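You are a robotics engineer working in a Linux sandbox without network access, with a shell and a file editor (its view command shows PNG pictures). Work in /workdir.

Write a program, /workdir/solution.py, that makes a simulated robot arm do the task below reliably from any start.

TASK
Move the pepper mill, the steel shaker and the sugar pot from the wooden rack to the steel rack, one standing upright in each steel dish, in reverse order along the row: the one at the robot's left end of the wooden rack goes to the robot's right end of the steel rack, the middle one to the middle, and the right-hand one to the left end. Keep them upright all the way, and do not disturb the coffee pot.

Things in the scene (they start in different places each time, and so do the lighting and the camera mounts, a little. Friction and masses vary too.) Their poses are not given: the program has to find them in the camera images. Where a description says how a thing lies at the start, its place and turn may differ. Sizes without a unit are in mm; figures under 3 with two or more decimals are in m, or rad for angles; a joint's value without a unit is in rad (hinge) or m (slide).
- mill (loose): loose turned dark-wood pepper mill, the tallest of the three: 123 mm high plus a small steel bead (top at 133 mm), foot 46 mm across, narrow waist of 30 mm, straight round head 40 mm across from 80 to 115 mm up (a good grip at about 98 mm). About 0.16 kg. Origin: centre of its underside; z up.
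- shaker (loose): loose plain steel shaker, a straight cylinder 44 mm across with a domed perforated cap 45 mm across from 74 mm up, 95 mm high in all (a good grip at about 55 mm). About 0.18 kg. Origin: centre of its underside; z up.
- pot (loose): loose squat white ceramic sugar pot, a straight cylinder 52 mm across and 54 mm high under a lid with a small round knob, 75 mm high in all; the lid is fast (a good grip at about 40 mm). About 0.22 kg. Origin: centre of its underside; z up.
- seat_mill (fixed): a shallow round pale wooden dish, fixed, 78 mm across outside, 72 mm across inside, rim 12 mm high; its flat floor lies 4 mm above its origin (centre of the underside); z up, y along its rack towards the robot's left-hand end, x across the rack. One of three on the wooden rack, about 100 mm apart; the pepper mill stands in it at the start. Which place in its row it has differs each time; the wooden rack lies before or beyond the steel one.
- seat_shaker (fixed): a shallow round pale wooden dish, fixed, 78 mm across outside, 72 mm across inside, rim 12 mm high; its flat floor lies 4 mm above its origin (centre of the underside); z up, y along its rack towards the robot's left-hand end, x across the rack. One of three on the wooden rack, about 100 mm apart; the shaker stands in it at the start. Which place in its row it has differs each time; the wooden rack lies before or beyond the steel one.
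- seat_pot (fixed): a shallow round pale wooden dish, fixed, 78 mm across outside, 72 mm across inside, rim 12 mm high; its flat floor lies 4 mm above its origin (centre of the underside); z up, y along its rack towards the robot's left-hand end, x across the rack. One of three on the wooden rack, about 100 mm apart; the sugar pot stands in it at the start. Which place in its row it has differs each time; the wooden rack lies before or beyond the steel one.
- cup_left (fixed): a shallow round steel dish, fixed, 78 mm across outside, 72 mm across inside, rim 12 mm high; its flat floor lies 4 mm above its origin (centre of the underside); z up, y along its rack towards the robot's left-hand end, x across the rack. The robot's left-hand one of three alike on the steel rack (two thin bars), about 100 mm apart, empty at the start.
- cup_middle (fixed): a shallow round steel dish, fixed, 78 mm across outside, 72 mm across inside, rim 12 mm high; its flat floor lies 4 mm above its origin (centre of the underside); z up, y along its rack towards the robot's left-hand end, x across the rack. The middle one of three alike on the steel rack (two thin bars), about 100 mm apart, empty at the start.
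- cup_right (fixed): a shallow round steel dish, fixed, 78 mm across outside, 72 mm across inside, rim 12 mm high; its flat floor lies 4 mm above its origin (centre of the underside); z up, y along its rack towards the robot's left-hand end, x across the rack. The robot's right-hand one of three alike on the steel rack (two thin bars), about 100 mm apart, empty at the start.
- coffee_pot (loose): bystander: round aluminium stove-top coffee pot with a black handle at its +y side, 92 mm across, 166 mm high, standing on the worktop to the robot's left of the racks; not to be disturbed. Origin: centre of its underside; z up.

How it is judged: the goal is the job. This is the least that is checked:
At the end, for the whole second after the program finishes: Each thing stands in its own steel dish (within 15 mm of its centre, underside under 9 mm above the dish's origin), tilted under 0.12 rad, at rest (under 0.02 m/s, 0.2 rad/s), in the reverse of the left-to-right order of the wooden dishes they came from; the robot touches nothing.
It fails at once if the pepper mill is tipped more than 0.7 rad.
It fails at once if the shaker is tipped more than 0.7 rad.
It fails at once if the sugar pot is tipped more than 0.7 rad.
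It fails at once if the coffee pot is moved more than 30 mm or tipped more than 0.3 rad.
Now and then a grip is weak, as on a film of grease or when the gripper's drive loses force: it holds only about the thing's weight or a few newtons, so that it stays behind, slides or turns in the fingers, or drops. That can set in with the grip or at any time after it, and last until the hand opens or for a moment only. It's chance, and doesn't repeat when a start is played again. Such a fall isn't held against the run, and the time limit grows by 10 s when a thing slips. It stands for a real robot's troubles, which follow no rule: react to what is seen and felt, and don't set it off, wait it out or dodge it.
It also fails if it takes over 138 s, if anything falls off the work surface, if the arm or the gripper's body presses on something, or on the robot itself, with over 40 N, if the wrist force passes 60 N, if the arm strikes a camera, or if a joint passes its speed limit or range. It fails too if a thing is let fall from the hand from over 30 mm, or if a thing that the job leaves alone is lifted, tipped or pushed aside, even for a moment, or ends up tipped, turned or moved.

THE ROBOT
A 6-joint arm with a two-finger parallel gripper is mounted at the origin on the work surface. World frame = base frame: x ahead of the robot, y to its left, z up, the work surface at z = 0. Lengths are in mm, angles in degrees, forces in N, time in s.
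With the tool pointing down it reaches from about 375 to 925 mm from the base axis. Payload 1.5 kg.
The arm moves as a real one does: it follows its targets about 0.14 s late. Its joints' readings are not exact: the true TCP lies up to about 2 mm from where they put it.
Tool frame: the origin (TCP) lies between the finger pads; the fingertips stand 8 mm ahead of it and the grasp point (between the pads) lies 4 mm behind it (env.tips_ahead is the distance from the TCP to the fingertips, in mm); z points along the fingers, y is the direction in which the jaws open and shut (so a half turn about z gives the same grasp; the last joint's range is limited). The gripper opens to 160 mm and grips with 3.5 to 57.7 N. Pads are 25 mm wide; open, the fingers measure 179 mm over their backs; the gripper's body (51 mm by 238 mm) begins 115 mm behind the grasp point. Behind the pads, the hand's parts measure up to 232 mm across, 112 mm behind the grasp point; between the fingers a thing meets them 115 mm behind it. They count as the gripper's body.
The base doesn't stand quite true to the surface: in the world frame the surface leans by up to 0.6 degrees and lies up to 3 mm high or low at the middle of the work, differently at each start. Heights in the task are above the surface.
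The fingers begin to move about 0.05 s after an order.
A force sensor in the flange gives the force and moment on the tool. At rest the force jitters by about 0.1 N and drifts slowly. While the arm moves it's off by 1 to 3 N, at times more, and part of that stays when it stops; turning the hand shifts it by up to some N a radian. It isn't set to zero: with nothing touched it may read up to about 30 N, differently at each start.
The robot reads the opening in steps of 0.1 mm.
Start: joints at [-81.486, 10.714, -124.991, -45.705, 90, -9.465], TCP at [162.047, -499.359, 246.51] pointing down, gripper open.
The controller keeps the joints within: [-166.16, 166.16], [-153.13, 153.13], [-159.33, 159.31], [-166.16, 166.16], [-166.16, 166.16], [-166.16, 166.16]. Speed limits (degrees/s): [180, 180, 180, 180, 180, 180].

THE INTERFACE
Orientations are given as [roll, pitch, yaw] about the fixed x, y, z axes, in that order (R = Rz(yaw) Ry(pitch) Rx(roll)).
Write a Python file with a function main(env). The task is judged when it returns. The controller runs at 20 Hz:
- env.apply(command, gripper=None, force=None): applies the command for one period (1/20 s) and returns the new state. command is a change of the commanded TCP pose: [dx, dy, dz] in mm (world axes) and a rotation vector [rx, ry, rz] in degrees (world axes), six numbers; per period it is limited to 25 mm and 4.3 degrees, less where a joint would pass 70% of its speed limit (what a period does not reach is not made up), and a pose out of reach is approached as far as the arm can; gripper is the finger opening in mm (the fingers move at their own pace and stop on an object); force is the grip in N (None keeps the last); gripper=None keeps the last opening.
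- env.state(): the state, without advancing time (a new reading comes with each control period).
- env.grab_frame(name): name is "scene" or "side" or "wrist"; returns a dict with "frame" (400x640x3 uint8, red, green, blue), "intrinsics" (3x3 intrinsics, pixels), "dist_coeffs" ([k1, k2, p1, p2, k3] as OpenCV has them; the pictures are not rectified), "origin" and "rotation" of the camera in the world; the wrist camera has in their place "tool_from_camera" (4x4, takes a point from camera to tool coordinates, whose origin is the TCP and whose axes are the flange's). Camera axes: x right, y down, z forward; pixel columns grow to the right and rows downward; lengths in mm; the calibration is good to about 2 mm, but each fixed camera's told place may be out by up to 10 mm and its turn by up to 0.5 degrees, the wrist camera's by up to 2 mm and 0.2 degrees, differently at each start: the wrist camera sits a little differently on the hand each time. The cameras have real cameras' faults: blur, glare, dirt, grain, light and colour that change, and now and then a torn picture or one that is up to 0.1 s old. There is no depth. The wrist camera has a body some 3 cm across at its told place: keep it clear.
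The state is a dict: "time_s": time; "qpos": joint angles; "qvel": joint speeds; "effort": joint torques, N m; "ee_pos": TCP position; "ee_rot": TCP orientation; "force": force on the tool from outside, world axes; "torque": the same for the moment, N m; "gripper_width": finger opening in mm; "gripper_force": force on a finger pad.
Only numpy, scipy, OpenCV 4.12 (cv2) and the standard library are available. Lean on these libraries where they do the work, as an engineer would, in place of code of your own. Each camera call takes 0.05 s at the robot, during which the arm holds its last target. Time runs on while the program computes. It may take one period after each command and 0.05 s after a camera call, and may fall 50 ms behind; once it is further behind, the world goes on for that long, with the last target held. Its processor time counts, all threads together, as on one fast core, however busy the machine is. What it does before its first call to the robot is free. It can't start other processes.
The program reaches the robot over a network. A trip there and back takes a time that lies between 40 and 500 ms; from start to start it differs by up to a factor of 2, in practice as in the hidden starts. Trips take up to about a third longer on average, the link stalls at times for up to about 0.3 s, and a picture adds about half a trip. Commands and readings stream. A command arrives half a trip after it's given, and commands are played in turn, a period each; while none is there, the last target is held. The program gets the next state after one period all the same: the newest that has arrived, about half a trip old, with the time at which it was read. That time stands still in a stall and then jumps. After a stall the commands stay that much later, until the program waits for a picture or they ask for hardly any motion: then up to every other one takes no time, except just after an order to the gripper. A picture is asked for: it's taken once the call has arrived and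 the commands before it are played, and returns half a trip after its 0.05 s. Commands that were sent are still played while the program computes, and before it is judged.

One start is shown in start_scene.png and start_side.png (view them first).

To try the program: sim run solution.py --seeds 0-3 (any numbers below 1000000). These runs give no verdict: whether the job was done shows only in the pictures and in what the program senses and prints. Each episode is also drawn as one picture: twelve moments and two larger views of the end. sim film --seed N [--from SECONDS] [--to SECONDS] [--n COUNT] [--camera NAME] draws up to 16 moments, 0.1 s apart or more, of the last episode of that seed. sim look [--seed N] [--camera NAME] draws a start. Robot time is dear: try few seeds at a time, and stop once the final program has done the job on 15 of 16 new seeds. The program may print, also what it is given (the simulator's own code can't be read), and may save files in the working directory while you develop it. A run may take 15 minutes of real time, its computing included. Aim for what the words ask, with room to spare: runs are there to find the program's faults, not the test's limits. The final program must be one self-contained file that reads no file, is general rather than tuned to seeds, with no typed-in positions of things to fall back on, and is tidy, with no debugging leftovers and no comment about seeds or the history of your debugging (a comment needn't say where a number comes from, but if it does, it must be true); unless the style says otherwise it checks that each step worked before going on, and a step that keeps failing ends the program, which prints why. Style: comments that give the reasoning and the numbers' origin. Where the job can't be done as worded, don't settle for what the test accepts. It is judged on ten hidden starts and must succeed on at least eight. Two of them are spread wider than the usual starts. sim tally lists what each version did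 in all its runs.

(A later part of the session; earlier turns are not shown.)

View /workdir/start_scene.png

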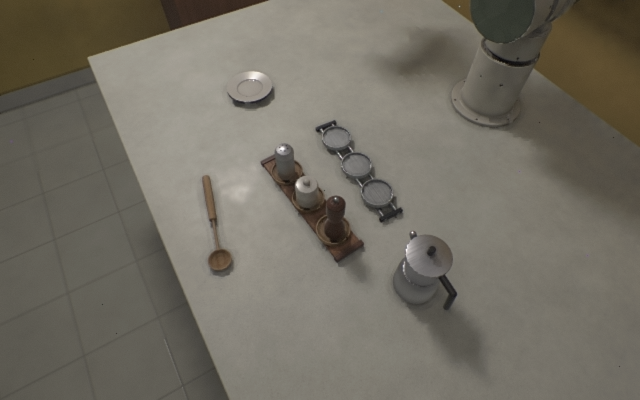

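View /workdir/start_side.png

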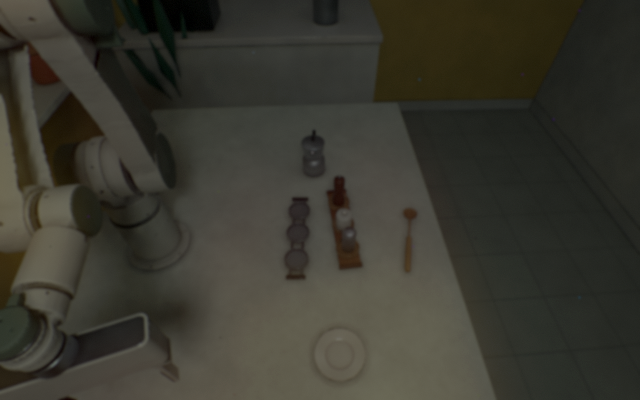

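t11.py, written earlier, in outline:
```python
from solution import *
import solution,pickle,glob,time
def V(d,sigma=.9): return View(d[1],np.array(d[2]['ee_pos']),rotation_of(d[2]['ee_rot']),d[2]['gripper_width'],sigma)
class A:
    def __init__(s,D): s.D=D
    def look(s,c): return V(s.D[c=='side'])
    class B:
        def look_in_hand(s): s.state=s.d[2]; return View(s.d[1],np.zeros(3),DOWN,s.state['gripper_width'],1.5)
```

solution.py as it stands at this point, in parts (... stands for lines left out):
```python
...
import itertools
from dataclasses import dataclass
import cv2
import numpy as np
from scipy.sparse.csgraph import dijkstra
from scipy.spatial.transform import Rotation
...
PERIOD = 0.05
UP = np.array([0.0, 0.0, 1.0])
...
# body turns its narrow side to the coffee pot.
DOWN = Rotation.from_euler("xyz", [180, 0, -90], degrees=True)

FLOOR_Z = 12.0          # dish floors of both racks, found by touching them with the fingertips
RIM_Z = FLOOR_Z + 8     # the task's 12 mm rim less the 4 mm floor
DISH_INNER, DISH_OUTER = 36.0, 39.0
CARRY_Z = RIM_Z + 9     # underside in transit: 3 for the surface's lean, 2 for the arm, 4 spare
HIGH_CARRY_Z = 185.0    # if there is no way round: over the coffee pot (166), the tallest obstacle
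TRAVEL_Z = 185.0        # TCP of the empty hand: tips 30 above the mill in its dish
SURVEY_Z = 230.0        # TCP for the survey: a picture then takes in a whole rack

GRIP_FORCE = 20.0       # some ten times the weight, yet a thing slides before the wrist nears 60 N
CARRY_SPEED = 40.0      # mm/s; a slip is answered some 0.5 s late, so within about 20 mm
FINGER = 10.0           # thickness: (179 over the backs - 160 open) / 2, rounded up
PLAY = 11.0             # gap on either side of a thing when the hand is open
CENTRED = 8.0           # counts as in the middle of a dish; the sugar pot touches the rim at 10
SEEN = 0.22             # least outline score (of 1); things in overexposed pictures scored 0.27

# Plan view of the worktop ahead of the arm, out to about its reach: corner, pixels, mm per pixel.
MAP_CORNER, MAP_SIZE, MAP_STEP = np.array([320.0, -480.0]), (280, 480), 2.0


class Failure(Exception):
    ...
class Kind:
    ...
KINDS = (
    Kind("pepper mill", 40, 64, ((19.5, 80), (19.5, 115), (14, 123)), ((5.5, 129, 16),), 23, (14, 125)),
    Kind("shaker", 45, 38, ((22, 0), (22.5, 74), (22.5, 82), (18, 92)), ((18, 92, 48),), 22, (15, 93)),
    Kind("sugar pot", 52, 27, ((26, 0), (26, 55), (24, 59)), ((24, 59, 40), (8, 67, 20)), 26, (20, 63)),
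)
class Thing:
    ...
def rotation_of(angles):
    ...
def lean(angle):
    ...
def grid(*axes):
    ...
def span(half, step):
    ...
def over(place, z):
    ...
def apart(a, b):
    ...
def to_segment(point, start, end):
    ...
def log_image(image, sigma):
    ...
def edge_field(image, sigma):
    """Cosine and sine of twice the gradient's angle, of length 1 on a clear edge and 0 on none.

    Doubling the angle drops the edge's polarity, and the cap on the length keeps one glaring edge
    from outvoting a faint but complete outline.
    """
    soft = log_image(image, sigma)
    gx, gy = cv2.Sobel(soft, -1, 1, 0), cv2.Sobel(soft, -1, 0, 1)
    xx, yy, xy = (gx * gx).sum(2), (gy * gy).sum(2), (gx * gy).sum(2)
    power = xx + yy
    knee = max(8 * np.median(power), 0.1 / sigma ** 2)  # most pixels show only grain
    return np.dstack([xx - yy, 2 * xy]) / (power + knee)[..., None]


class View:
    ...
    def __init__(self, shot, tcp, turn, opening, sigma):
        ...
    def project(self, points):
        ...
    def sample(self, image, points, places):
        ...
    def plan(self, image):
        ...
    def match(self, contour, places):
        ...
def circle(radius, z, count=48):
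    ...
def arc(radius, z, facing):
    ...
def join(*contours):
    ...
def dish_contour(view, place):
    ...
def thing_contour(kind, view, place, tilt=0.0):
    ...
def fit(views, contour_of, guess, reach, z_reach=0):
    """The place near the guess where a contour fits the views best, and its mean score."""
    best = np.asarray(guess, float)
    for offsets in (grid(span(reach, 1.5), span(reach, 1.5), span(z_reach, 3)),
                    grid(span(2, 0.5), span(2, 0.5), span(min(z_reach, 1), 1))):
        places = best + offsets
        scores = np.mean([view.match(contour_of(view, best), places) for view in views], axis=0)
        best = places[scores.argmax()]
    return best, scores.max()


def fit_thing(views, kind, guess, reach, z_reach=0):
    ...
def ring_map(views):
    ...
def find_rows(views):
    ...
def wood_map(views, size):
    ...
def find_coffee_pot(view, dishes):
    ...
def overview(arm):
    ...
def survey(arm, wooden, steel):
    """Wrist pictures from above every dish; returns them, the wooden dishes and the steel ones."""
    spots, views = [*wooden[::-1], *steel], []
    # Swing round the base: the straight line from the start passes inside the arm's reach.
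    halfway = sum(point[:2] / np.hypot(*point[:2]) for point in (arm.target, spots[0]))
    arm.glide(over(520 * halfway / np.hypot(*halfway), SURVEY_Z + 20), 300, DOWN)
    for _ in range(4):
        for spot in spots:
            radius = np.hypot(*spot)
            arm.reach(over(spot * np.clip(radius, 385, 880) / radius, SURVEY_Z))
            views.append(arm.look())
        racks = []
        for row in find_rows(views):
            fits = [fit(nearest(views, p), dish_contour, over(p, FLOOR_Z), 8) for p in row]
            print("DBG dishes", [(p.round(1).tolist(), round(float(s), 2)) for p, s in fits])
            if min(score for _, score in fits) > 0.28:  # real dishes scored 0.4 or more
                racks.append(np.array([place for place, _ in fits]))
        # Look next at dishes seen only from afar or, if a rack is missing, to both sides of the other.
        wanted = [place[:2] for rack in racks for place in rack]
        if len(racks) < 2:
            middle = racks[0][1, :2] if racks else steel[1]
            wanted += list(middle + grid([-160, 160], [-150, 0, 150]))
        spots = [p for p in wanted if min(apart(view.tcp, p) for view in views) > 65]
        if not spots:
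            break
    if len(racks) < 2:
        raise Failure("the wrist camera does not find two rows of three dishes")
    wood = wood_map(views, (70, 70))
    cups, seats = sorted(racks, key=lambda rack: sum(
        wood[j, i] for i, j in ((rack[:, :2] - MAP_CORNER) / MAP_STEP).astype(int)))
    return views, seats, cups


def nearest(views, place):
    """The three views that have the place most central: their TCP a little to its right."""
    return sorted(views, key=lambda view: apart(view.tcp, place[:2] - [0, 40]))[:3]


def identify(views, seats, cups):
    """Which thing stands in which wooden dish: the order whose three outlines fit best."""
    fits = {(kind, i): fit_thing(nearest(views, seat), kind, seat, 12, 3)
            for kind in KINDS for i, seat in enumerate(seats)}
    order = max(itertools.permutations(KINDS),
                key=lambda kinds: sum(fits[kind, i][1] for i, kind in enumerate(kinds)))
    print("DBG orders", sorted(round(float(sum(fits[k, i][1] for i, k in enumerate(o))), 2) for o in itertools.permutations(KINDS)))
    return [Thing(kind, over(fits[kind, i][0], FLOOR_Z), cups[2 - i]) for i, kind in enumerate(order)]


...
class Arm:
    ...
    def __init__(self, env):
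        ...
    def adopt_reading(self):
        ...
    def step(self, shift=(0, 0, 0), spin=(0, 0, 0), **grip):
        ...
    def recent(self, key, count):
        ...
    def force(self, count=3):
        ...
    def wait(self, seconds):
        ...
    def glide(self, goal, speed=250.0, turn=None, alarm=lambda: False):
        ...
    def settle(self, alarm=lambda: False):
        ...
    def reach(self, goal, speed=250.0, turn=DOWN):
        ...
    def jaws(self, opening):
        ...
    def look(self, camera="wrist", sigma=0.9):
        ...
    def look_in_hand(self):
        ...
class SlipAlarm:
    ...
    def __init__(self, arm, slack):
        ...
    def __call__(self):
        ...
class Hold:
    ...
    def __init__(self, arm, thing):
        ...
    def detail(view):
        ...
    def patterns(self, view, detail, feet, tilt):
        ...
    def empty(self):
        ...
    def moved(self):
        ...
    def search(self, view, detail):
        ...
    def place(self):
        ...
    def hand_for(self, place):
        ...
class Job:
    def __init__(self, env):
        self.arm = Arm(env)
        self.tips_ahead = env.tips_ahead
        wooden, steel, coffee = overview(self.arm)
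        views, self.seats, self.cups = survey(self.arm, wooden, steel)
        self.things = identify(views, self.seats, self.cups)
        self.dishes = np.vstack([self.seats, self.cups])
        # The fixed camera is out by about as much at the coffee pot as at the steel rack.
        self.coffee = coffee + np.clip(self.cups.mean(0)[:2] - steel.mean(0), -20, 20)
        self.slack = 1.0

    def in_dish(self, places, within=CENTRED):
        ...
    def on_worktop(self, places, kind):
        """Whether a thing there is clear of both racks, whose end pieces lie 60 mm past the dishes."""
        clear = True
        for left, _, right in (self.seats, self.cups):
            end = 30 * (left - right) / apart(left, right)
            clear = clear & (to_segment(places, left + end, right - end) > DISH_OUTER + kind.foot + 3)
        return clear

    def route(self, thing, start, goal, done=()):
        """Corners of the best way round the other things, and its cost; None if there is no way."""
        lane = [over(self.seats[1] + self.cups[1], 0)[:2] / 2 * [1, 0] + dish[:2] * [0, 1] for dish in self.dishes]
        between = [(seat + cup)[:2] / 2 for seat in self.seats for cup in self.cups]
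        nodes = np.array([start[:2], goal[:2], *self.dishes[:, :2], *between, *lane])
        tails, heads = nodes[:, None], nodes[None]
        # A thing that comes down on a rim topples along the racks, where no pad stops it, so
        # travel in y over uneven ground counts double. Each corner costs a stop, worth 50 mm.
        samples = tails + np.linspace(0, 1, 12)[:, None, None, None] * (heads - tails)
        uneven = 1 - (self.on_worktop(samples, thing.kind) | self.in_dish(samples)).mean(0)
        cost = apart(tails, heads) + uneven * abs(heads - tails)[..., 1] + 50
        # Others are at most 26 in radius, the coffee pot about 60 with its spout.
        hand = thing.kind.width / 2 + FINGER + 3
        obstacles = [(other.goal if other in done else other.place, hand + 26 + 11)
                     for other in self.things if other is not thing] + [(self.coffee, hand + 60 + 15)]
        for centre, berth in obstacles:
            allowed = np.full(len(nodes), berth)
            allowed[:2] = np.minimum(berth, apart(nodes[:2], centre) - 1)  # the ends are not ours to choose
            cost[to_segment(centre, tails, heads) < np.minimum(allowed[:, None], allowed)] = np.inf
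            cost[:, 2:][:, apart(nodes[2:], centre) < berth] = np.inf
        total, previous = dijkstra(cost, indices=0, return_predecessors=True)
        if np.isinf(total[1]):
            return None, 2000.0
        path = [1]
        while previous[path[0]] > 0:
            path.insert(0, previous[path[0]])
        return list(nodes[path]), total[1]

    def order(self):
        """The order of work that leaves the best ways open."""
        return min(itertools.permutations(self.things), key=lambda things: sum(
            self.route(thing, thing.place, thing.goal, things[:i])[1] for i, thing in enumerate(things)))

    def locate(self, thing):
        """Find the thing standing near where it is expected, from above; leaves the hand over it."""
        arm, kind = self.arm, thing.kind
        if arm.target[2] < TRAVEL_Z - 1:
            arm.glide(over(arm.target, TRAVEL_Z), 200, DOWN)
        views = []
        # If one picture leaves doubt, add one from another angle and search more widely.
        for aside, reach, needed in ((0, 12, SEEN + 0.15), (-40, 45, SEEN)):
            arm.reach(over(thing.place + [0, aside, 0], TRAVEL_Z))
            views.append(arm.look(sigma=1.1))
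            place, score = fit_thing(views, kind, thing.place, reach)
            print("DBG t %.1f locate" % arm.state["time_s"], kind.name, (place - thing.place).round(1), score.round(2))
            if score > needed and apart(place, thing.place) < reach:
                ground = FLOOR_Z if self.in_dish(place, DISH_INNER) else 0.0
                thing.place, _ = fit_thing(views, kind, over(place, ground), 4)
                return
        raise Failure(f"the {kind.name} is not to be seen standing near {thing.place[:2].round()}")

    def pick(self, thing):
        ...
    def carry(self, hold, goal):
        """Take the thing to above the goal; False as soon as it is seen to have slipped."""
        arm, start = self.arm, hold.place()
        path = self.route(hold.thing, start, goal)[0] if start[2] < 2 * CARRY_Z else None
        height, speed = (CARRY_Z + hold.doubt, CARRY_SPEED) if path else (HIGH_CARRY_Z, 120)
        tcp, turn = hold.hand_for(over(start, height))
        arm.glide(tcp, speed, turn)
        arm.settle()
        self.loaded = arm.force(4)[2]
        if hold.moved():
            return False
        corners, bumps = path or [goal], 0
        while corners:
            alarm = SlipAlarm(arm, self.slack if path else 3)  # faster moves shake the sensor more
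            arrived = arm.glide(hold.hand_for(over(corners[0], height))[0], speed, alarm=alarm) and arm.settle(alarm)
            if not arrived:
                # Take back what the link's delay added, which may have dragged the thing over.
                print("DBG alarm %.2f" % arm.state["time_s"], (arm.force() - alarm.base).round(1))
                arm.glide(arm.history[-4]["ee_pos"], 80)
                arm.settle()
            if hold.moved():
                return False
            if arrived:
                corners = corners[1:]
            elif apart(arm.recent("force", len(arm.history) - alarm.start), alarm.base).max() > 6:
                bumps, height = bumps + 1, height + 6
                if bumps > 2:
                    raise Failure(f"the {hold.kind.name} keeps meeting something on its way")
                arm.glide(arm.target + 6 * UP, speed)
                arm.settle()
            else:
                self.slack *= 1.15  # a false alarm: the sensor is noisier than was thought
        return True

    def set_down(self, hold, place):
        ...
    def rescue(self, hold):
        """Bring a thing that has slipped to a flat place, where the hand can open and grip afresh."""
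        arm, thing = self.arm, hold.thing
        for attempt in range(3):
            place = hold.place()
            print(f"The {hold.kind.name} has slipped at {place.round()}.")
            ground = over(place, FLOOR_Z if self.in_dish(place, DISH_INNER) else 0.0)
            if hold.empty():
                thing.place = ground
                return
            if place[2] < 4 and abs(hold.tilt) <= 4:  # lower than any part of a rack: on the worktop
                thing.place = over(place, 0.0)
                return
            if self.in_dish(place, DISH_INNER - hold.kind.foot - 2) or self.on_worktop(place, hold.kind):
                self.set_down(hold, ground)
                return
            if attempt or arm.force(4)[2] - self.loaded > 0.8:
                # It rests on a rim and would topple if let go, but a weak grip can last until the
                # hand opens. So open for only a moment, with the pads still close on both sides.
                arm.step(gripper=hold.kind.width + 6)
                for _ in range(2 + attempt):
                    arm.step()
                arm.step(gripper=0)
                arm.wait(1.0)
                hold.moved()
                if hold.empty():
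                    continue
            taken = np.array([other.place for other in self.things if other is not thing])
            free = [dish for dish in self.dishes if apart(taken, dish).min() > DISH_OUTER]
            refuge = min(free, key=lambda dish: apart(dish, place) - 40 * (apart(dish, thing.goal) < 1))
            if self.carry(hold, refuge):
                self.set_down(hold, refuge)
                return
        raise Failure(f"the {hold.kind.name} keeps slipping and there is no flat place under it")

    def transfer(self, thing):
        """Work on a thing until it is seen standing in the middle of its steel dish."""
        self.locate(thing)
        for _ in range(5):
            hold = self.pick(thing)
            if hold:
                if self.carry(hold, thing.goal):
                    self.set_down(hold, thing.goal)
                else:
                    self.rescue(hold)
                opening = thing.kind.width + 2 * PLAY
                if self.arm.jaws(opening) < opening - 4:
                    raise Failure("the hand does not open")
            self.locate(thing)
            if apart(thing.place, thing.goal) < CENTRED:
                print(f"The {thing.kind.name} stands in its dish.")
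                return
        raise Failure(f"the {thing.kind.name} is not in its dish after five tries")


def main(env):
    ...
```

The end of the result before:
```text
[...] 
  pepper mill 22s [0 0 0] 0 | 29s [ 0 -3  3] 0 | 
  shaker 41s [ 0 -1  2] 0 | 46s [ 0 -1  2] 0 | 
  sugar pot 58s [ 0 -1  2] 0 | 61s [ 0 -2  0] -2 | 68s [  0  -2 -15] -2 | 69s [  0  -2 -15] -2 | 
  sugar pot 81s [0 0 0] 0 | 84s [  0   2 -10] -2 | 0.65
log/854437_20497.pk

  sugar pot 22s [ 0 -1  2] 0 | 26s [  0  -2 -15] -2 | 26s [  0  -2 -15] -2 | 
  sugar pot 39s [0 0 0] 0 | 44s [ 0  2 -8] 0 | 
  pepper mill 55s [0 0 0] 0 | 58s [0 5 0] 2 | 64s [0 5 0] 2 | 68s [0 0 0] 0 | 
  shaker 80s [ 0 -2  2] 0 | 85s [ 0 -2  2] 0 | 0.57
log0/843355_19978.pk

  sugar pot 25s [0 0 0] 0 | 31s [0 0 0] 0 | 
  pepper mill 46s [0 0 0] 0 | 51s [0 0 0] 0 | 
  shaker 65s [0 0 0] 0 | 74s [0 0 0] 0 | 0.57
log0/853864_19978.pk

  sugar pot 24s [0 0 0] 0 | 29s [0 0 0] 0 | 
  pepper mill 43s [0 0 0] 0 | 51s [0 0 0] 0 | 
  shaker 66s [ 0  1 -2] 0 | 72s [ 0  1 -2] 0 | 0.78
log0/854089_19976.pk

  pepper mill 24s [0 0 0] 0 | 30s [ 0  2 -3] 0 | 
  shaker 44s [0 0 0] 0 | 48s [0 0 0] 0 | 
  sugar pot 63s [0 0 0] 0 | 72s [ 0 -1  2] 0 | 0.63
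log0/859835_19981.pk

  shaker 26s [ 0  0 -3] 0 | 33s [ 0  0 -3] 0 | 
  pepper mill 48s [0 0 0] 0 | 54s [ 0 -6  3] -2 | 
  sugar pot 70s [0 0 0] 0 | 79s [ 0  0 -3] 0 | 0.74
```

```bash
cd /workdir; sed -i 's/gripper = self.w + 0.7/gripper = self.w + 1.1/' mkdev.sh; sed -i 's/if INJECT and self.grips in INJECT: self.at = rnd.uniform(\*INJECT\[self.grips\])/if INJECT and env.state()["gripper_width"] < 64 and self.left: self.at = rnd.uniform(*INJECT[self.left - 1]); self.left -= 1/; s/grips = 0; at/left = 2; grips = 0; at/' mkdev.sh; ./mkdev.sh "[(0,60),(40,170)]"; sim run dev.py --seeds 44-47 | grep -v -e "DBG dishes" -e "DBG orders" -e "check -\?[01]\.[05] " | cut -c1-150
```

```text
seed 44: ran (120.87 s, 1.78 s of it while the program computed)
  peaks (forces smoothed over 0.04 s; joint_speed as a share of its limit): {'wrist_N': 10.96, 'joint_speed': 0.31}
  printed:
    DBG t 20.1 locate sugar pot [ 1. -1.  0.] 0.83
    The grip on the sugar pot is weak.
    DBG t 27.0 locate sugar pot [2.5 0.  0. ] 0.85
    DBG touch 1.4
    DBG t 44.8 locate sugar pot [ 1.5 -0.5  0. ] 0.71
    The sugar pot stands in its dish.
    DBG t 47.1 locate pepper mill [-1.  1.  0.] 0.65
    INJECT t 57.4 run 171 [533. -57. 101.]
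    DBG alarm 57.98 [ 0.1 -0.7  1.1]
    DBG t 59.8 check 34.0 0.85 [ 4.7 -1.8  2.4] 20.0
    DBG t 60.4 check 34.0 0.91 [ 4.7 -1.8  2.4] 20.0
    DBG search [  0.  -3. -27.] 0
    The pepper mill has slipped at [537. -45.   2.].
    DBG t 63.9 locate pepper mill [-1.   2.5  0. ] 0.84
    INJECT t 69.4 run 32 [536. -42. 101.]
    DBG alarm 69.99 [-0.3 -0.   1.2]
    DBG t 71.8 check 34.5 0.82 [ 4.7 -1.8  2.1] 20.0
    DBG t 72.3 check 34.5 0.82 [ 4.7 -1.8  2.1] 20.0
    DBG search [  0.  -4. -27.] 0
    The pepper mill has slipped at [539. -46.   2.].
    DBG t 75.9 locate pepper mill [0.  1.5 0. ] 0.85
    DBG touch 0.2
    DBG t 98.1 locate pepper mill [ 0.  -0.5  0. ] 0.76
    The pepper mill stands in its dish.
    DBG t 100.9 locate shaker [0.5 1.  0. ] 0.76
    DBG touch -0.4
    DBG t 119.3 locate shaker [0.5 0.  0. ] 0.75
    The shaker stands in its dish.
    Done.
    log/868006_20734.pk
seed 45: ran (25.92 s, 0.62 s of it while the program computed)
  peaks (forces smoothed over 0.04 s; joint_speed as a share of its limit): {'wrist_N': 1.48, 'joint_speed': 0.29}
  printed:
    Stopped: the wrist camera does not find two rows of three dishes.
    log/850817_20678.pk
seed 46: ran (99.48 s, 1.8 s of it while the program computed)
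  peaks (forces smoothed over 0.04 s; joint_speed as a share of its limit): {'wrist_N': 12.56, 'joint_speed': 0.29}
  printed:
    DBG t 18.8 locate shaker [1. 0. 0.] 0.74
    DBG touch 1.8
    DBG t 39.2 locate shaker [1.5 0.  0. ] 0.7
    The shaker stands in its dish.
    DBG t 41.8 locate pepper mill [0.  0.5 0. ] 0.66
    INJECT t 49.0 run 133 [579.   1. 101.]
    DBG alarm 49.41 [-0.1  0.3  1.7]
    DBG t 50.9 check 30.0 0.72 [ 3.3 -2.   2. ] 20.0
    DBG t 51.3 check 30.0 0.72 [ 3.3 -2.   2. ] 20.0
    DBG search [  0.   -3.  -25.5] 0
    The pepper mill has slipped at [594.  -3.   3.].
    DBG t 54.5 locate pepper mill [0.5 0.5 0. ] 0.79
    INJECT t 59.9 run 53 [602.  -4. 101.]
    DBG alarm 60.30 [-0.1  0.4  1.4]
    DBG t 61.8 check 26.0 0.9 [ 2.9 -2.   1.6] 20.0
    DBG t 62.2 check 26.0 0.9 [ 2.9 -2.   1.6] 20.0
    DBG search [  0.    0.  -25.5] 0
    The pepper mill has slipped at [612.  -7.   3.].
    DBG t 65.3 locate pepper mill [2.5 1.  0. ] 0.78
    DBG touch 2.2
    DBG t 78.0 locate pepper mill [1.5 0.5 0. ] 0.73
    The pepper mill stands in its dish.
    DBG t 80.4 locate sugar pot [-0.5  2.   0. ] 0.76
    DBG touch -0.8
    DBG t 98.0 locate sugar pot [ 2.5 -2.5  0. ] 0.76
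    The sugar pot stands in its dish.
    Done.
    log/842983_20725.pk
seed 47: ran (111.08 s, 1.84 s of it while the program computed)
  peaks (forces smoothed over 0.04 s; joint_speed as a share of its limit): {'wrist_N': 7.42, 'joint_speed': 0.28}
  printed:
    DBG t 19.8 locate sugar pot [-0.5  1.   0. ] 0.77
    DBG touch -0.2
    DBG t 38.4 locate sugar pot [ 1.5 -0.5  0. ] 0.6
    The sugar pot stands in its dish.
    DBG t 41.0 locate pepper mill [-0.5 -0.5  0. ] 0.74
    DBG alarm 46.62 [-0.5 -0.1  1.1]
    INJECT t 49.5 run 134 [508.  57. 101.]
    DBG alarm 49.96 [-0.5 -0.4  1.3]
    DBG t 51.5 check 29.0 0.58 [-4.3  1.1  1.6] 20.0
    DBG t 51.9 check 29.0 0.58 [-4.3  1.1  1.6] 20.0
    DBG search [  0.  -1. -27.] 0
    The pepper mill has slipped at [522.  58.   2.].
    DBG t 55.2 locate pepper mill [4.  0.5 0. ] 0.83
    INJECT t 58.9 run 16 [526.  59.  72.]
    DBG t 60.3 check 27.5 0.75 [-5.2  1.1  0.9] 20.0
    DBG t 60.8 check 28.0 0.75 [-5.2  1.1  0.9] 20.0
    DBG search [  0.   -3.  -22.5] 0
    The pepper mill has slipped at [529.  55.   6.].
    DBG t 68.4 locate pepper mill [-1.5  3.5  0. ] 0.8
    DBG touch 1.5
    DBG t 83.5 locate pepper mill [0.  1.5 0. ] 0.68
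    The pepper mill stands in its dish.
    DBG t 85.9 locate shaker [ 0.5 -1.5  0. ] 0.82
    DBG touch 0.5
    DBG t 109.6 locate shaker [1. 0. 0.] 0.64
    The shaker stands in its dish.
    Done.
    log/834616_20732.pk
seed 44 drawn, picture: /workdir/pics/film_52_44.png
seed 45 drawn, picture: /workdir/pics/film_52_45.png
seed 46 drawn, picture: /workdir/pics/film_52_46.png
seed 47 drawn, picture: /workdir/pics/film_52_47.png
4 run
```

```bash
cd /workdir; cat > t14.py <<'E'
from t11 import *
L,D=pickle.load(open('log/850817_20678.pk','rb'))
print(overview(A(D)))
W=[V(d) for d in D if d[0]=='wrist']; print([w.tcp[:2].round() for w in W])
for r in find_rows(W): print(r.ravel(),[fit(nearest(W,p),dish_contour,over(p,12),8) for p in r])
m=ring_map(W)
im=[cv2.resize(d[1]['frame'][...,::-1],(480,300)) for d in D][:12]; im+=[im[0]*0]*(12-len(im))
a=np.vstack([np.hstack(im[i:i+3]) for i in (0,3,6,9)])
cv2.imwrite('m0.png',np.hstack([a,cv2.resize(cv2.cvtColor(np.clip(m*400,0,255).astype(np.uint8),8),(700,1200))]))
E
python3 t14.py
```

View /workdir/m0.png

```text
(array([[458., 140.],
       [458.,  40.],
       [458., -60.]]), array([[622., 152.],
       [616.,  54.],
       [616., -48.]]), array([554.  , 402.67]))
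[array([458., -60.]), array([458.,  40.]), array([458., 140.]), array([622., 152.]), array([616.,  54.]), array([616., -48.]), array([ 781., -101.]), array([782.,  50.]), array([782., 200.])]
[622. 144. 626.  46. 628. -52.] [(array([619. , 147.5,  12. ]), np.float64(0.594926233085281)), (array([621.5,  49.5,  12. ]), np.float64(0.47827283690806516)), (array([625.5, -51. ,  12. ]), np.float64(0.43174146448839057))]
[446. 136. 454.  34. 466. -64.] [(array([447.5, 136.5,  12. ]), np.float64(0.3628604005432748)), (array([455.5,  43.5,  12. ]), np.float64(0.3521287744375496)), (array([464., -63.,  12.]), np.float64(0.21943527128540627))]
```

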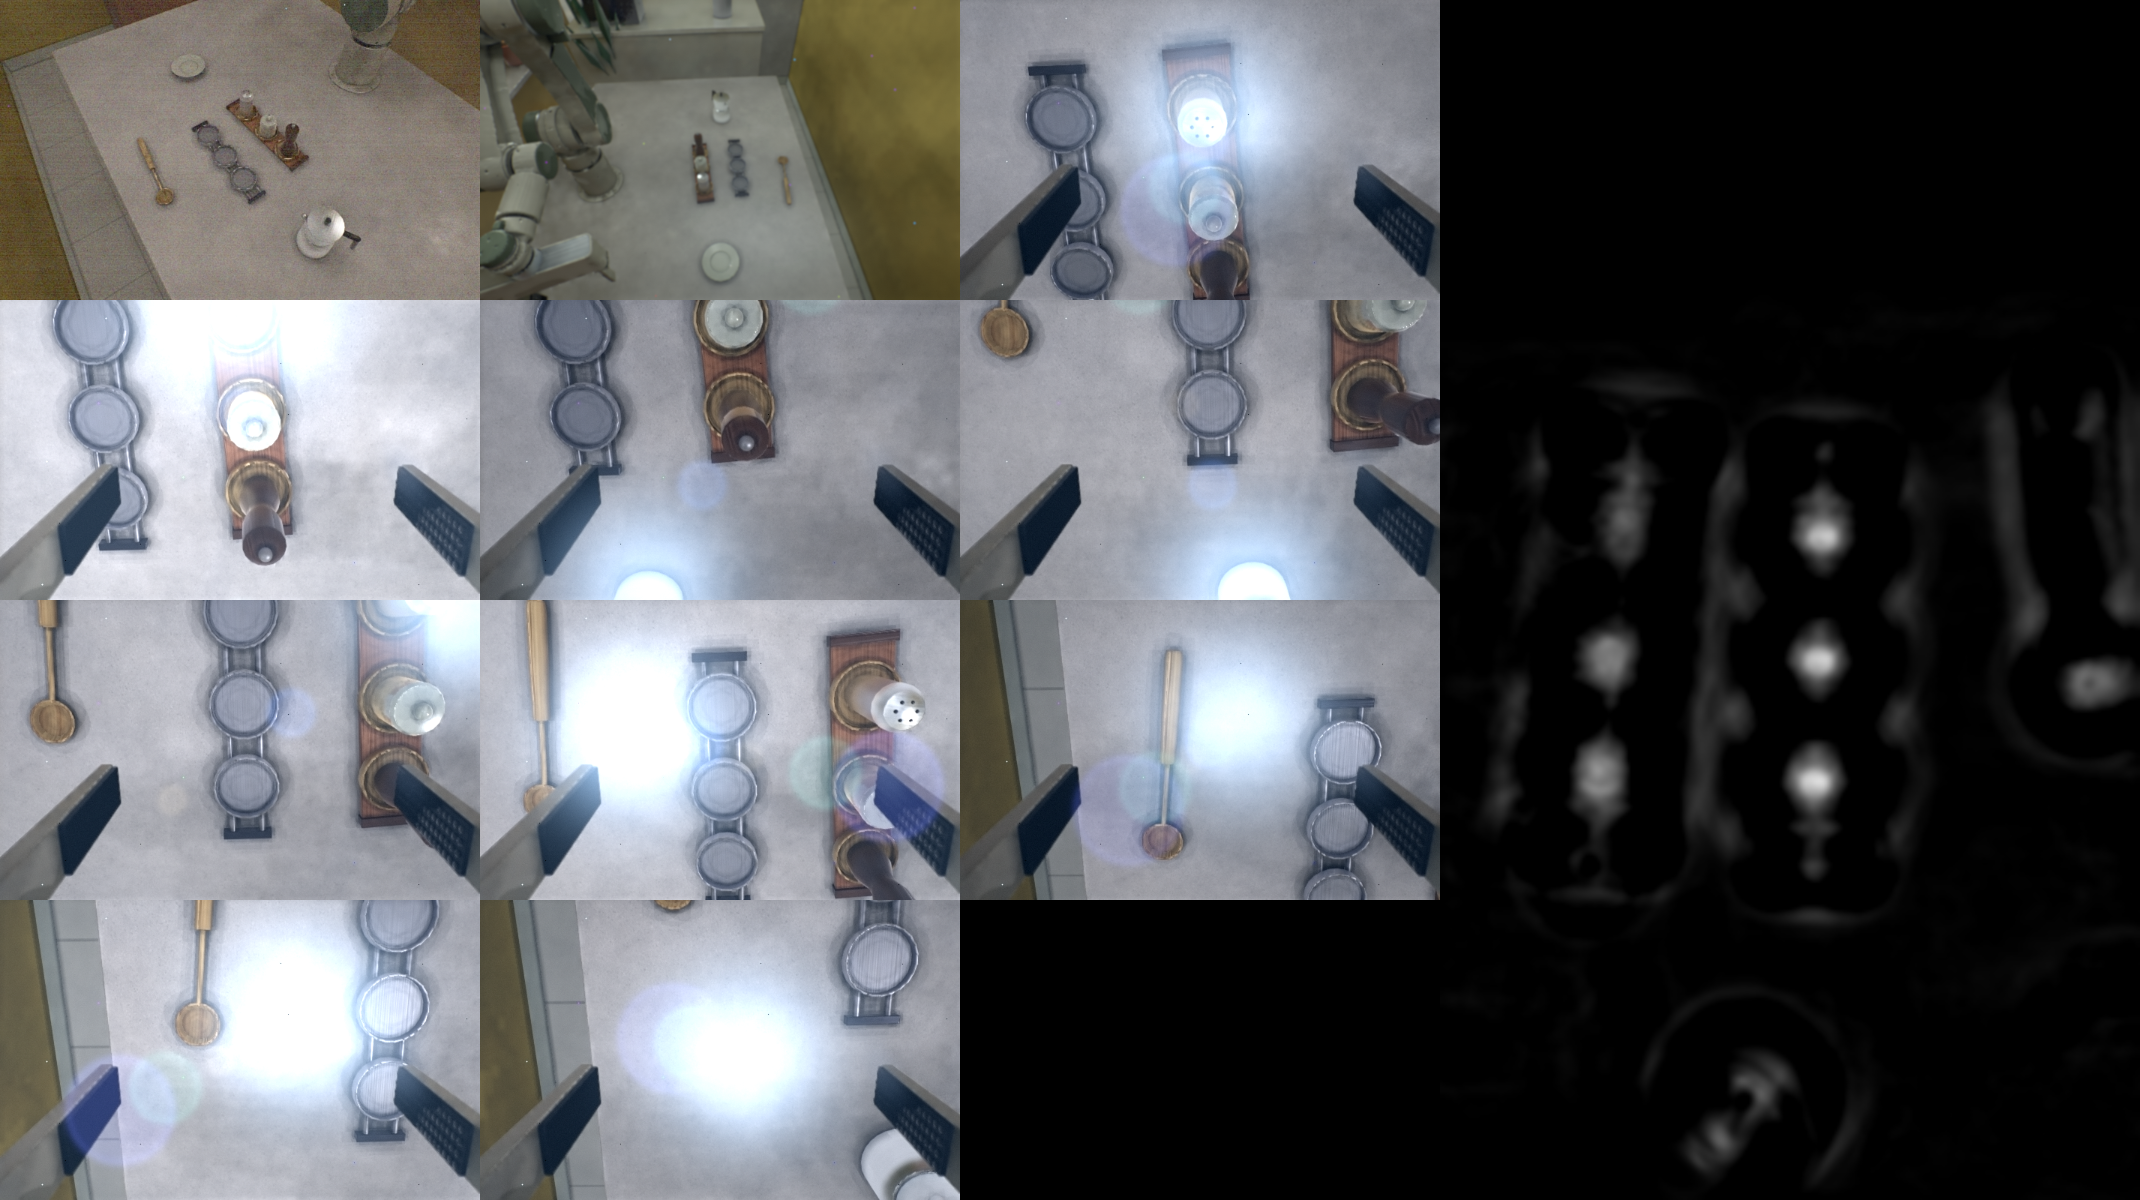

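```bash
cd /workdir; python3 - <<'E'
s=open('solution.py').read()
def R(a,b):
    global s
    assert s.count(a)==1,a; s=s.replace(a,b)
R('''    """The place near the guess where a contour fits the views best, and its mean score."""''',
'''    """The place near the guess where a contour fits the views best, and its score.

    The score is the mean of the two best views: glare or a finger may spoil the others.
    """''')
R("""        scores = np.mean([view.match(contour_of(view, best), places) for view in views], axis=0)
        best = places[scores.argmax()]
    return best, scores.max()""","""        scores = np.array([view.match(contour_of(view, best), places) for view in views])
        winner = scores.sum(0).argmax()
        best = places[winner]
    return best, np.sort(scores[:, winner])[-2:].mean()""")
R("The three views that have","The four views that have"); R("[0, 40]))[:3]","[0, 40]))[:4]")
R("0.1 / sigma ** 2","KNEE / sigma ** 2"); R("\nPERIOD =","\nKNEE = 0.1\nPERIOD =")
open('solution.py','w').write(s)
E
cat > t15.py <<'E'
from t11 import *
import sys,io,contextlib
solution.KNEE=float(sys.argv[1]); out=[]
for f in sorted(glob.glob('log*/*.pk')):
    L,D=pickle.load(open(f,'rb')); W=[V(d) for d in D if d[0]=='wrist' and d[2]['gripper_width']>150][:6]
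    R=[np.array([over(p,12) for p in r]) for r in find_rows(W)]
    ds=min(fit(nearest(W,p),dish_contour,p,8)[1] for r in R for p in r)
    wood=wood_map(W,(70,70)); ww=[sum(wood[j,i] for i,j in ((r[:,:2]-MAP_CORNER)/2).astype(int)) for r in R]
    b=io.StringIO()
    with contextlib.redirect_stdout(b): T=identify(W,R[np.argmax(ww)],R[0])
    o=eval(b.getvalue()[10:]); ls=[1];nul=[0]
    for d in D:
        w=d[2]['gripper_width']
        if d[0]=='wrist' and 58<w<80:
            v=V(d,1.1); p=over(v.tcp,12); ls.append(max(fit_thing([v],k,p,12)[1] for k in KINDS))
    for p in R[np.argmin(ww)]:
        v=min(W,key=lambda v:apart(v.tcp,p)); nul+=[fit_thing([v],k,p,12)[1] for k in KINDS]
    out.append((ds,o[-1]-o[-2],min(ls),max(nul)))
out=np.array(out); print(sys.argv[1],'dish',np.sort(out[:,0])[:4],'margin',np.sort(out[:,1])[:4],'locate',np.sort(out[:,2])[:3],'null',np.sort(out[:,3])[-3:])
E
for k in 0.1 0.03 0.01 0.003; do python3 t15.py $k & done; wait
```

```text
0.03 dish [0.36 0.44 0.44 0.45] margin [0.14 0.35 0.4  0.42] locate [0.34 0.4  0.45] null [0.59 0.59 0.63]
0.003 dish [0.36 0.41 0.44 0.44] margin [0.19 0.35 0.39 0.4 ] locate [0.34 0.45 0.45] null [0.59 0.63 0.63]
0.1 dish [0.31 0.43 0.44 0.45] margin [0.09 0.34 0.37 0.4 ] locate [0.34 0.35 0.42] null [0.58 0.58 0.58]
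0.01 dish [0.36 0.41 0.44 0.44] margin [0.17 0.35 0.4  0.4 ] locate [0.34 0.43 0.45] null [0.59 0.6  0.63]
```

```bash
cd /workdir; cat > t16.py <<'E'
from t11 import *
solution.KNEE=0.02
N={k:[] for k in KINDS};P={k:[] for k in KINDS}
def parts(v,k):
    p,s=fit_thing([v],k,over(v.tcp,12) if v.tcp[2]<200 else v.g,12)
    return [s,v.match(circle(*k.marks[-1]),p[None])[0]]
for f in sorted(glob.glob('log*/*.pk')):
    L,D=pickle.load(open(f,'rb')); W=[V(d,1.1) for d in D if d[0]=='wrist' and d[2]['gripper_width']>150][3:6]
    for v in W:
        v.g=fit([v],dish_contour,over(v.tcp,12),25)[0]
        for k in KINDS: N[k].append(parts(v,k))
    for d in D:
        w=d[2]['gripper_width']
        if d[0]=='wrist' and 58<w<80:
            v=V(d,1.1); r={k:parts(v,k) for k in KINDS}; k=max(r,key=lambda k:r[k][0]); P[k].append(r[k])
for k in KINDS: print(k.name,'null',np.percentile(N[k],[50,90,100],axis=0).T.tolist().__repr__()[:0],np.percentile(N[k],[50,90,100],axis=0).T.ravel(),'true',np.percentile(P[k],[0,10,50],axis=0).T.ravel())
E
python3 t16.py
```

```text
pepper mill null  [0.37 0.41 0.45 0.03 0.21 0.31] true [0.51 0.6  0.73 0.33 0.62 0.8 ]
shaker null  [0.52 0.55 0.58 0.34 0.41 0.46] true [0.34 0.52 0.68 0.21 0.35 0.66]
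sugar pot null  [0.57 0.61 0.64 0.01 0.07 0.19] true [0.41 0.59 0.74 0.12 0.18 0.32]
```

```bash
cd /workdir; python3 - <<'E'
import re
s=open('solution.py').read()
def R(a,b):
    global s
    assert s.count(a)==1,a; s=s.replace(a,b)
R("KNEE / sigma ** 2","0.02 / sigma ** 2"); R("\nKNEE = 0.1\n","\n")
a=s.index("        racks = []\n"); b=s.index("        spots = [p for p in wanted")
s=s[:a]+'''        racks, wanted = [], []
        for row in find_rows(views):
            fits = [fit(nearest(views, p), dish_contour, over(p, FLOOR_Z), 8) for p in row]
            print("DBG dishes", [(p.round(1).tolist(), round(float(s), 2)) for p, s in fits])
            unclear = [place[:2] for place, score in fits if score < 0.28]  # 0.36 was seen in glare
            # Glare moves with the viewpoint, so an unclear dish gets a look from either side.
            wanted += [place + [side, 0] for place in unclear for side in (-70, 70)]
            if not unclear:
                racks.append(np.array([place for place, _ in fits]))
                wanted += list(row)
        if len(racks) < 2 and (attempt or len(wanted) < 4):  # search to both sides of the known rack
            middle = racks[0][1, :2] if racks else steel[1]
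            wanted += list(middle + grid([-160, 160], [-150, 0, 150]))
'''+s[b:]
R("    for _ in range(4):\n        for spot","    for attempt in range(4):\n        for spot")
R("        if not spots:\n            break\n","        if not spots and len(racks) == 2:\n            break\n")
R("SEEN = 0.22             # least outline score (of 1); things in overexposed pictures scored 0.27","SEEN = 0.25             # least outline score (of 1); things in overexposed pictures scored 0.34")
R("def locate(self, thing):","def locate(self, thing, reach=12):")
R("""        # If one picture leaves doubt, add one from another angle and search more widely.
        for aside, reach, needed in ((0, 12, SEEN + 0.15), (-40, 45, SEEN)):
            arm.reach(over(thing.place + [0, aside, 0], TRAVEL_Z))
""","""        # While the pictures leave doubt, add one from another angle and search more widely.
        for aside, needed in (([0, 0], SEEN + 0.15), ([0, -40], SEEN + 0.1), ([50, 0], SEEN)):
            arm.reach(over(thing.place[:2] + aside, TRAVEL_Z))
""")
R("""                thing.place, _ = fit_thing(views, kind, over(place, ground), 4)
                return
""","""                thing.place, _ = fit_thing(views, kind, over(place, ground), 4)
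                return
            reach = min(2 * reach, 45)
""")
R("from above; leaves the hand over it.","from above.")
R("""            hold = self.pick(thing)
            if hold:
""","""            hold, lost = self.pick(thing), True
            if hold:
""")
R("""                opening = thing.kind.width + 2 * PLAY
                if self""","""                lost, opening = hold.empty(), thing.kind.width + 2 * PLAY
                if self""")
R("""            self.locate(thing)
            if apart(thing.place, thing.goal) < CENTRED:
""","""            self.locate(thing, 36 if hold and lost else 12)
            # An empty dish can pass for a thing from above, so one that was lost must be gripped again.
            if not lost and apart(thing.place, thing.goal) < CENTRED:
""")
R("""        lane = [over(self.seats[1] + self.cups[1], 0)[:2] / 2 * [1, 0] + dish[:2] * [0, 1] for dish in self.dishes]
""","""        lane = [(self.dishes[:, 0].mean(), dish[1]) for dish in self.dishes]
""")
R("        self.slack = 1.0\n","        self.slack = 1.0      # widens the slip alarm's limits\n        self.loaded = None    # the force's z reading when the thing was last seen to hang in the hand\n")
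R("""        self.loaded = arm.force(4)[2]
        if hold.moved():
            return False
""","""        if hold.moved():
            return False
        self.loaded = arm.force(4)[2]
""")
R("if attempt or arm.force(4)[2] - self.loaded > 0.8:","if attempt or (self.loaded is not None and arm.force(4)[2] - self.loaded > 0.8):")
R("""        tcp, turn = hold.hand_for(over(start, height))
""","""        self.loaded = None
        tcp, turn = hold.hand_for(over(start, height))
""")
R("whose end pieces lie 60 mm past the dishes.","whose ends reach past the outer dishes.")
open('solution.py','w').write(s)
E
cp solution.py sol_dbg.py; sed -i '/print("DBG/d' solution.py; sed -i 's/^cat solution.py/cat sol_dbg.py/' mkdev.sh; sed -n '/^class Job/,$p' solution.py
```

```text
class Job:
    def __init__(self, env):
        self.arm = Arm(env)
        self.tips_ahead = env.tips_ahead
        wooden, steel, coffee = overview(self.arm)
        views, self.seats, self.cups = survey(self.arm, wooden, steel)
        self.things = identify(views, self.seats, self.cups)
        self.dishes = np.vstack([self.seats, self.cups])
        # The fixed camera is out by about as much at the coffee pot as at the steel rack.
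        self.coffee = coffee + np.clip(self.cups.mean(0)[:2] - steel.mean(0), -20, 20)
        self.slack = 1.0      # widens the slip alarm's limits
        self.loaded = None    # the force's z reading when the thing was last seen to hang in the hand

    def in_dish(self, places, within=CENTRED):
        return apart(places[..., None, :], self.dishes).min(-1) < within

    def on_worktop(self, places, kind):
        """Whether a thing there is clear of both racks, whose ends reach past the outer dishes."""
        clear = True
        for left, _, right in (self.seats, self.cups):
            end = 30 * (left - right) / apart(left, right)
            clear = clear & (to_segment(places, left + end, right - end) > DISH_OUTER + kind.foot + 3)
        return clear

    def route(self, thing, start, goal, done=()):
        """Corners of the best way round the other things, and its cost; None if there is no way."""
        lane = [(self.dishes[:, 0].mean(), dish[1]) for dish in self.dishes]
        between = [(seat + cup)[:2] / 2 for seat in self.seats for cup in self.cups]
        nodes = np.array([start[:2], goal[:2], *self.dishes[:, :2], *between, *lane])
        tails, heads = nodes[:, None], nodes[None]
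        # A thing that comes down on a rim topples along the racks, where no pad stops it, so
        # travel in y over uneven ground counts double. Each corner costs a stop, worth 50 mm.
        samples = tails + np.linspace(0, 1, 12)[:, None, None, None] * (heads - tails)
        uneven = 1 - (self.on_worktop(samples, thing.kind) | self.in_dish(samples)).mean(0)
        cost = apart(tails, heads) + uneven * abs(heads - tails)[..., 1] + 50
        # Others are at most 26 in radius, the coffee pot about 60 with its spout.
        hand = thing.kind.width / 2 + FINGER + 3
        obstacles = [(other.goal if other in done else other.place, hand + 26 + 11)
                     for other in self.things if other is not thing] + [(self.coffee, hand + 60 + 15)]
        for centre, berth in obstacles:
            allowed = np.full(len(nodes), berth)
            allowed[:2] = np.minimum(berth, apart(nodes[:2], centre) - 1)  # the ends are not ours to choose
            cost[to_segment(centre, tails, heads) < np.minimum(allowed[:, None], allowed)] = np.inf
            cost[:, 2:][:, apart(nodes[2:], centre) < berth] = np.inf
        total, previous = dijkstra(cost, indices=0, return_predecessors=True)
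        if np.isinf(total[1]):
            return None, 2000.0
        path = [1]
        while previous[path[0]] > 0:
            path.insert(0, previous[path[0]])
        return list(nodes[path]), total[1]

    def order(self):
        """The order of work that leaves the best ways open."""
        return min(itertools.permutations(self.things), key=lambda things: sum(
            self.route(thing, thing.place, thing.goal, things[:i])[1] for i, thing in enumerate(things)))

    def locate(self, thing, reach=12):
        """Find the thing standing near where it is expected, from above."""
        arm, kind = self.arm, thing.kind
        if arm.target[2] < TRAVEL_Z - 1:
            arm.glide(over(arm.target, TRAVEL_Z), 200, DOWN)
        views = []
        # While the pictures leave doubt, add one from another angle and search more widely.
        for aside, needed in (([0, 0], SEEN + 0.15), ([0, -40], SEEN + 0.1), ([50, 0], SEEN)):
            arm.reach(over(thing.place[:2] + aside, TRAVEL_Z))
            views.append(arm.look(sigma=1.1))
            place, score = fit_thing(views, kind, thing.place, reach)
            if score > needed and apart(place, thing.place) < reach:
                ground = FLOOR_Z if self.in_dish(place, DISH_INNER) else 0.0
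                thing.place, _ = fit_thing(views, kind, over(place, ground), 4)
                return
            reach = min(2 * reach, 45)
        raise Failure(f"the {kind.name} is not to be seen standing near {thing.place[:2].round()}")

    def pick(self, thing):
        """Grip the located thing; None, with the hand open again, if the grip is not right."""
        arm, kind = self.arm, thing.kind
        arm.step(gripper=kind.width + 2 * PLAY)
        if apart(arm.target, thing.place) > 4:
            arm.glide(over(thing.place, arm.target[2]))
        # On the worktop the tips stay at least 14 above the rims, and the gripper's body over the mill.
        arm.reach(over(thing.place, max(thing.place[2] + kind.tips, RIM_Z + 14) + self.tips_ahead), 150)
        width = arm.jaws(0) + 1  # gripped things read about 1 mm under their size
        felt = min(self.things, key=lambda other: abs(other.kind.width - width))
        if felt is not thing and abs(felt.kind.width - width) < 1.5:
            print(f"The {kind.name} feels like the {felt.kind.name}: they were mixed up.")
            thing.kind, felt.kind = felt.kind, kind
        elif abs(width - kind.width) > 3:
            print(f"The fingers missed the {kind.name}.")
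        else:
            hold = Hold(arm, thing)
            if arm.state["gripper_force"] > 0.6 * GRIP_FORCE:
                return hold
            print(f"The grip on the {kind.name} is weak.")
        arm.jaws(thing.kind.width + 2 * PLAY)
        return None

    def carry(self, hold, goal):
        """Take the thing to above the goal; False as soon as it is seen to have slipped."""
        arm, start = self.arm, hold.place()
        path = self.route(hold.thing, start, goal)[0] if start[2] < 2 * CARRY_Z else None
        height, speed = (CARRY_Z + hold.doubt, CARRY_SPEED) if path else (HIGH_CARRY_Z, 120)
        self.loaded = None
        tcp, turn = hold.hand_for(over(start, height))
        arm.glide(tcp, speed, turn)
        arm.settle()
        if hold.moved():
            return False
        self.loaded = arm.force(4)[2]
        corners, bumps = path or [goal], 0
        while corners:
            alarm = SlipAlarm(arm, self.slack if path else 3)  # faster moves shake the sensor more
            arrived = arm.glide(hold.hand_for(over(corners[0], height))[0], speed, alarm=alarm) and arm.settle(alarm)
            if not arrived:
                # Take back what the link's delay added, which may have dragged the thing over.
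                arm.glide(arm.history[-4]["ee_pos"], 80)
                arm.settle()
            if hold.moved():
                return False
            if arrived:
                corners = corners[1:]
            elif apart(arm.recent("force", len(arm.history) - alarm.start), alarm.base).max() > 6:
                bumps, height = bumps + 1, height + 6
                if bumps > 2:
                    raise Failure(f"the {hold.kind.name} keeps meeting something on its way")
                arm.glide(arm.target + 6 * UP, speed)
                arm.settle()
            else:
                self.slack *= 1.15  # a false alarm: the sensor is noisier than was thought
        return True

    def set_down(self, hold, place):
        """Lower the thing until the ground takes its weight."""
        arm = self.arm
        tcp, turn = hold.hand_for(place)
        arm.glide(over(tcp, min(arm.target[2], tcp[2] + 5 + hold.doubt)), max(40, arm.target[2] - tcp[2]), turn)
        arm.settle()
        # The arm gives only 1 mm for 5 N, so 5 mm/s keeps the late stop under about 15 N. A weak
        # grip may hide the touch: 6 mm past the ground's expected height the thing is surely down.
        base = arm.force(4)[2]
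        while arm.target[2] > tcp[2] - 6 - hold.doubt:
            arm.step(-5 * PERIOD * UP)
            if arm.force(2)[2] - base > 1.5:
                arm.step(UP * (arm.state["ee_pos"][2] - 0.5 - arm.target[2]))
                break
        arm.wait(0.15)
        hold.thing.place = place

    def rescue(self, hold):
        """Bring a thing that has slipped to a flat place, where the hand can open and grip afresh."""
        arm, thing = self.arm, hold.thing
        for attempt in range(3):
            place = hold.place()
            print(f"The {hold.kind.name} has slipped at {place.round()}.")
            ground = over(place, FLOOR_Z if self.in_dish(place, DISH_INNER) else 0.0)
            if hold.empty():
                thing.place = ground
                return
            if place[2] < 4 and abs(hold.tilt) <= 4:  # lower than any part of a rack: on the worktop
                thing.place = over(place, 0.0)
                return
            if self.in_dish(place, DISH_INNER - hold.kind.foot - 2) or self.on_worktop(place, hold.kind):
                self.set_down(hold, ground)
                return
            if attempt or (self.loaded is not None and arm.force(4)[2] - self.loaded > 0.8):
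                # It rests on a rim and would topple if let go, but a weak grip can last until the
                # hand opens. So open for only a moment, with the pads still close on both sides.
                arm.step(gripper=hold.kind.width + 6)
                for _ in range(2 + attempt):
                    arm.step()
                arm.step(gripper=0)
                arm.wait(1.0)
                hold.moved()
                if hold.empty():
                    continue
            taken = np.array([other.place for other in self.things if other is not thing])
            free = [dish for dish in self.dishes if apart(taken, dish).min() > DISH_OUTER]
            refuge = min(free, key=lambda dish: apart(dish, place) - 40 * (apart(dish, thing.goal) < 1))
            if self.carry(hold, refuge):
                self.set_down(hold, refuge)
                return
        raise Failure(f"the {hold.kind.name} keeps slipping and there is no flat place under it")

    def transfer(self, thing):
        """Work on a thing until it is seen standing in the middle of its steel dish."""
        self.locate(thing)
        for _ in range(5):
            hold, lost = self.pick(thing), True
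            if hold:
                if self.carry(hold, thing.goal):
                    self.set_down(hold, thing.goal)
                else:
                    self.rescue(hold)
                lost, opening = hold.empty(), thing.kind.width + 2 * PLAY
                if self.arm.jaws(opening) < opening - 4:
                    raise Failure("the hand does not open")
            self.locate(thing, 36 if hold and lost else 12)
            # An empty dish can pass for a thing from above, so one that was lost must be gripped again.
            if not lost and apart(thing.place, thing.goal) < CENTRED:
                print(f"The {thing.kind.name} stands in its dish.")
                return
        raise Failure(f"the {thing.kind.name} is not in its dish after five tries")


def main(env):
    try:
        job = Job(env)
        for thing in job.order():
            job.transfer(thing)
        print("Done.")
    except Failure as why:
        print(f"Stopped: {why}.")
```

```bash
cd /workdir; python3 - <<'E'
s=open('sol_dbg.py').read()
def R(a,b):
    global s
    assert s.count(a)==1,a; s=s.replace(a,b)
R("""            if self.in_dish(place, DISH_INNER - hold.kind.foot - 2) or self.on_worktop(place, hold.kind):
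                self.set_down(hold, ground)
                return
            if attempt or (self.loaded is not None and arm.force(4)[2] - self.loaded > 0.8):
""","""            # Below rim height it cannot be on the rim, so it may be taken to be inside a wider circle.
            room = DISH_INNER - hold.kind.foot + (4 if place[2] < RIM_Z - 3 else -2)
            flat = self.in_dish(place, room) or self.on_worktop(place, hold.kind)
            if flat and place[2] < LOW:  # from higher up, another thing may be in the way
                self.set_down(hold, ground)
                return
            unloaded = self.loaded is not None and arm.force(4)[2] - self.loaded > 0.8
            if place[2] < RIM_Z + 6 and (unloaded or attempt):
""")
R("if start[2] < 2 * CARRY_Z else","if start[2] < LOW else")
R("HIGH_CARRY_Z = 185.0 ","LOW = 2 * CARRY_Z       # an underside below this is among the other things, not over them\nHIGH_CARRY_Z = 185.0 ")
R("""        while arm.target[2] > tcp[2] - 6 - hold.doubt:
""","""        lowest = max(tcp[2] - 6 - hold.doubt, RIM_Z + 4 + self.tips_ahead)  # tips stay over the rims
        while arm.target[2] > lowest:
""")
R("""            arrived = arm.glide(hold.hand_for(over(corners[0], height))[0], speed, alarm=alarm) and arm.settle(alarm)
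""","""            tcp, _ = hold.hand_for(over(corners[0], height))
            arrived = arm.glide(tcp, speed, alarm=alarm) and arm.settle(alarm)
""")
R("""                bumps, height = bumps + 1, height + 6
""","""                # Far more than the sensor's error, and the grip held: it scraped a rim. Go higher.
                bumps, height = bumps + 1, height + 6
""")
R("""        arm.glide(over(tcp, min(arm.target[2], tcp[2] + 5 + hold.doubt)), max(40, arm.target[2] - tcp[2]), turn)
""","""        just_above = over(tcp, min(arm.target[2], tcp[2] + 5 + hold.doubt))
        arm.glide(just_above, CARRY_SPEED if hold.place()[2] < LOW else 120, turn)
""")
R("            refuge = min(free,","            # The nearest empty dish; its own is worth 40 mm more of the way.\n            refuge = min(free,")
open('sol_dbg.py','w').write(s)
E
sed '/print("DBG/d' sol_dbg.py > solution.py; ./mkdev.sh; sed 's/        if np.isinf(total\[1\]):/        if np.isinf(total[1]) or thing.kind.name != "shaker":/' dev.py > devh.py; sim run devh.py --seeds 45 | cut -c1-150
```

```text
seed 45: ran (82.43 s, 0.7 s of it while the program computed)
  peaks (forces smoothed over 0.04 s; joint_speed as a share of its limit): {'wrist_N': 9.55, 'joint_speed': 0.29}
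  printed:
    DBG dishes [([619.0, 147.5, 12.0], 0.69), ([622.0, 49.5, 12.0], 0.68), ([625.5, -51.0, 12.0], 0.58)]
    DBG dishes [([447.5, 136.0, 12.0], 0.42), ([455.5, 44.0, 12.0], 0.49), ([466.5, -61.5, 12.0], 0.35)]
    DBG orders [0.84, 0.88, 0.9, 1.23, 1.28, 1.69]
    DBG t 19.7 locate pepper mill [1. 1. 0.] 0.55
    DBG t 25.5 check 0.0 0.97 [ 2.6 -5.1 -5.5] 20.0
    DBG t 29.1 check 0.0 0.97 [ 2.5 -4.8 -4.9] 20.0
    DBG touch -0.7
    DBG t 36.4 locate pepper mill [ 1.5 -0.5  0. ] 0.78
    The pepper mill stands in its dish.
    DBG t 38.8 locate shaker [ 7.5 -9.5  0. ] 0.13
    DBG t 40.5 locate shaker [-1.  5.  0.] 0.36
    DBG t 46.0 check 0.0 0.99 [ 2.9 -5.1 -6.1] 20.0
    DBG t 49.8 check 0.0 0.71 [ 2.7 -5.3 -5.7] 20.0
    DBG t 55.5 check 0.0 0.7 [ 2.6 -5.3 -5.8] 20.0
    DBG touch -0.6
    DBG t 61.7 locate shaker [ 1. -1.  0.] 0.7
    The shaker stands in its dish.
    DBG t 64.3 locate sugar pot [0.5 1.5 0. ] 0.78
    DBG t 70.6 check 0.0 0.82 [ 2.7 -4.9 -6.4] 20.0
    DBG t 73.5 check 0.5 0.92 [ 2.4 -5.1 -6.3] 20.0
    DBG touch -0.7
    DBG t 80.9 locate sugar pot [ 1.5 -1.   0. ] 0.74
    The sugar pot stands in its dish.
    Done.
    log/850817_20901.pk
seed 45 drawn, picture: /workdir/pics/film_53_45.png
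1 run
```

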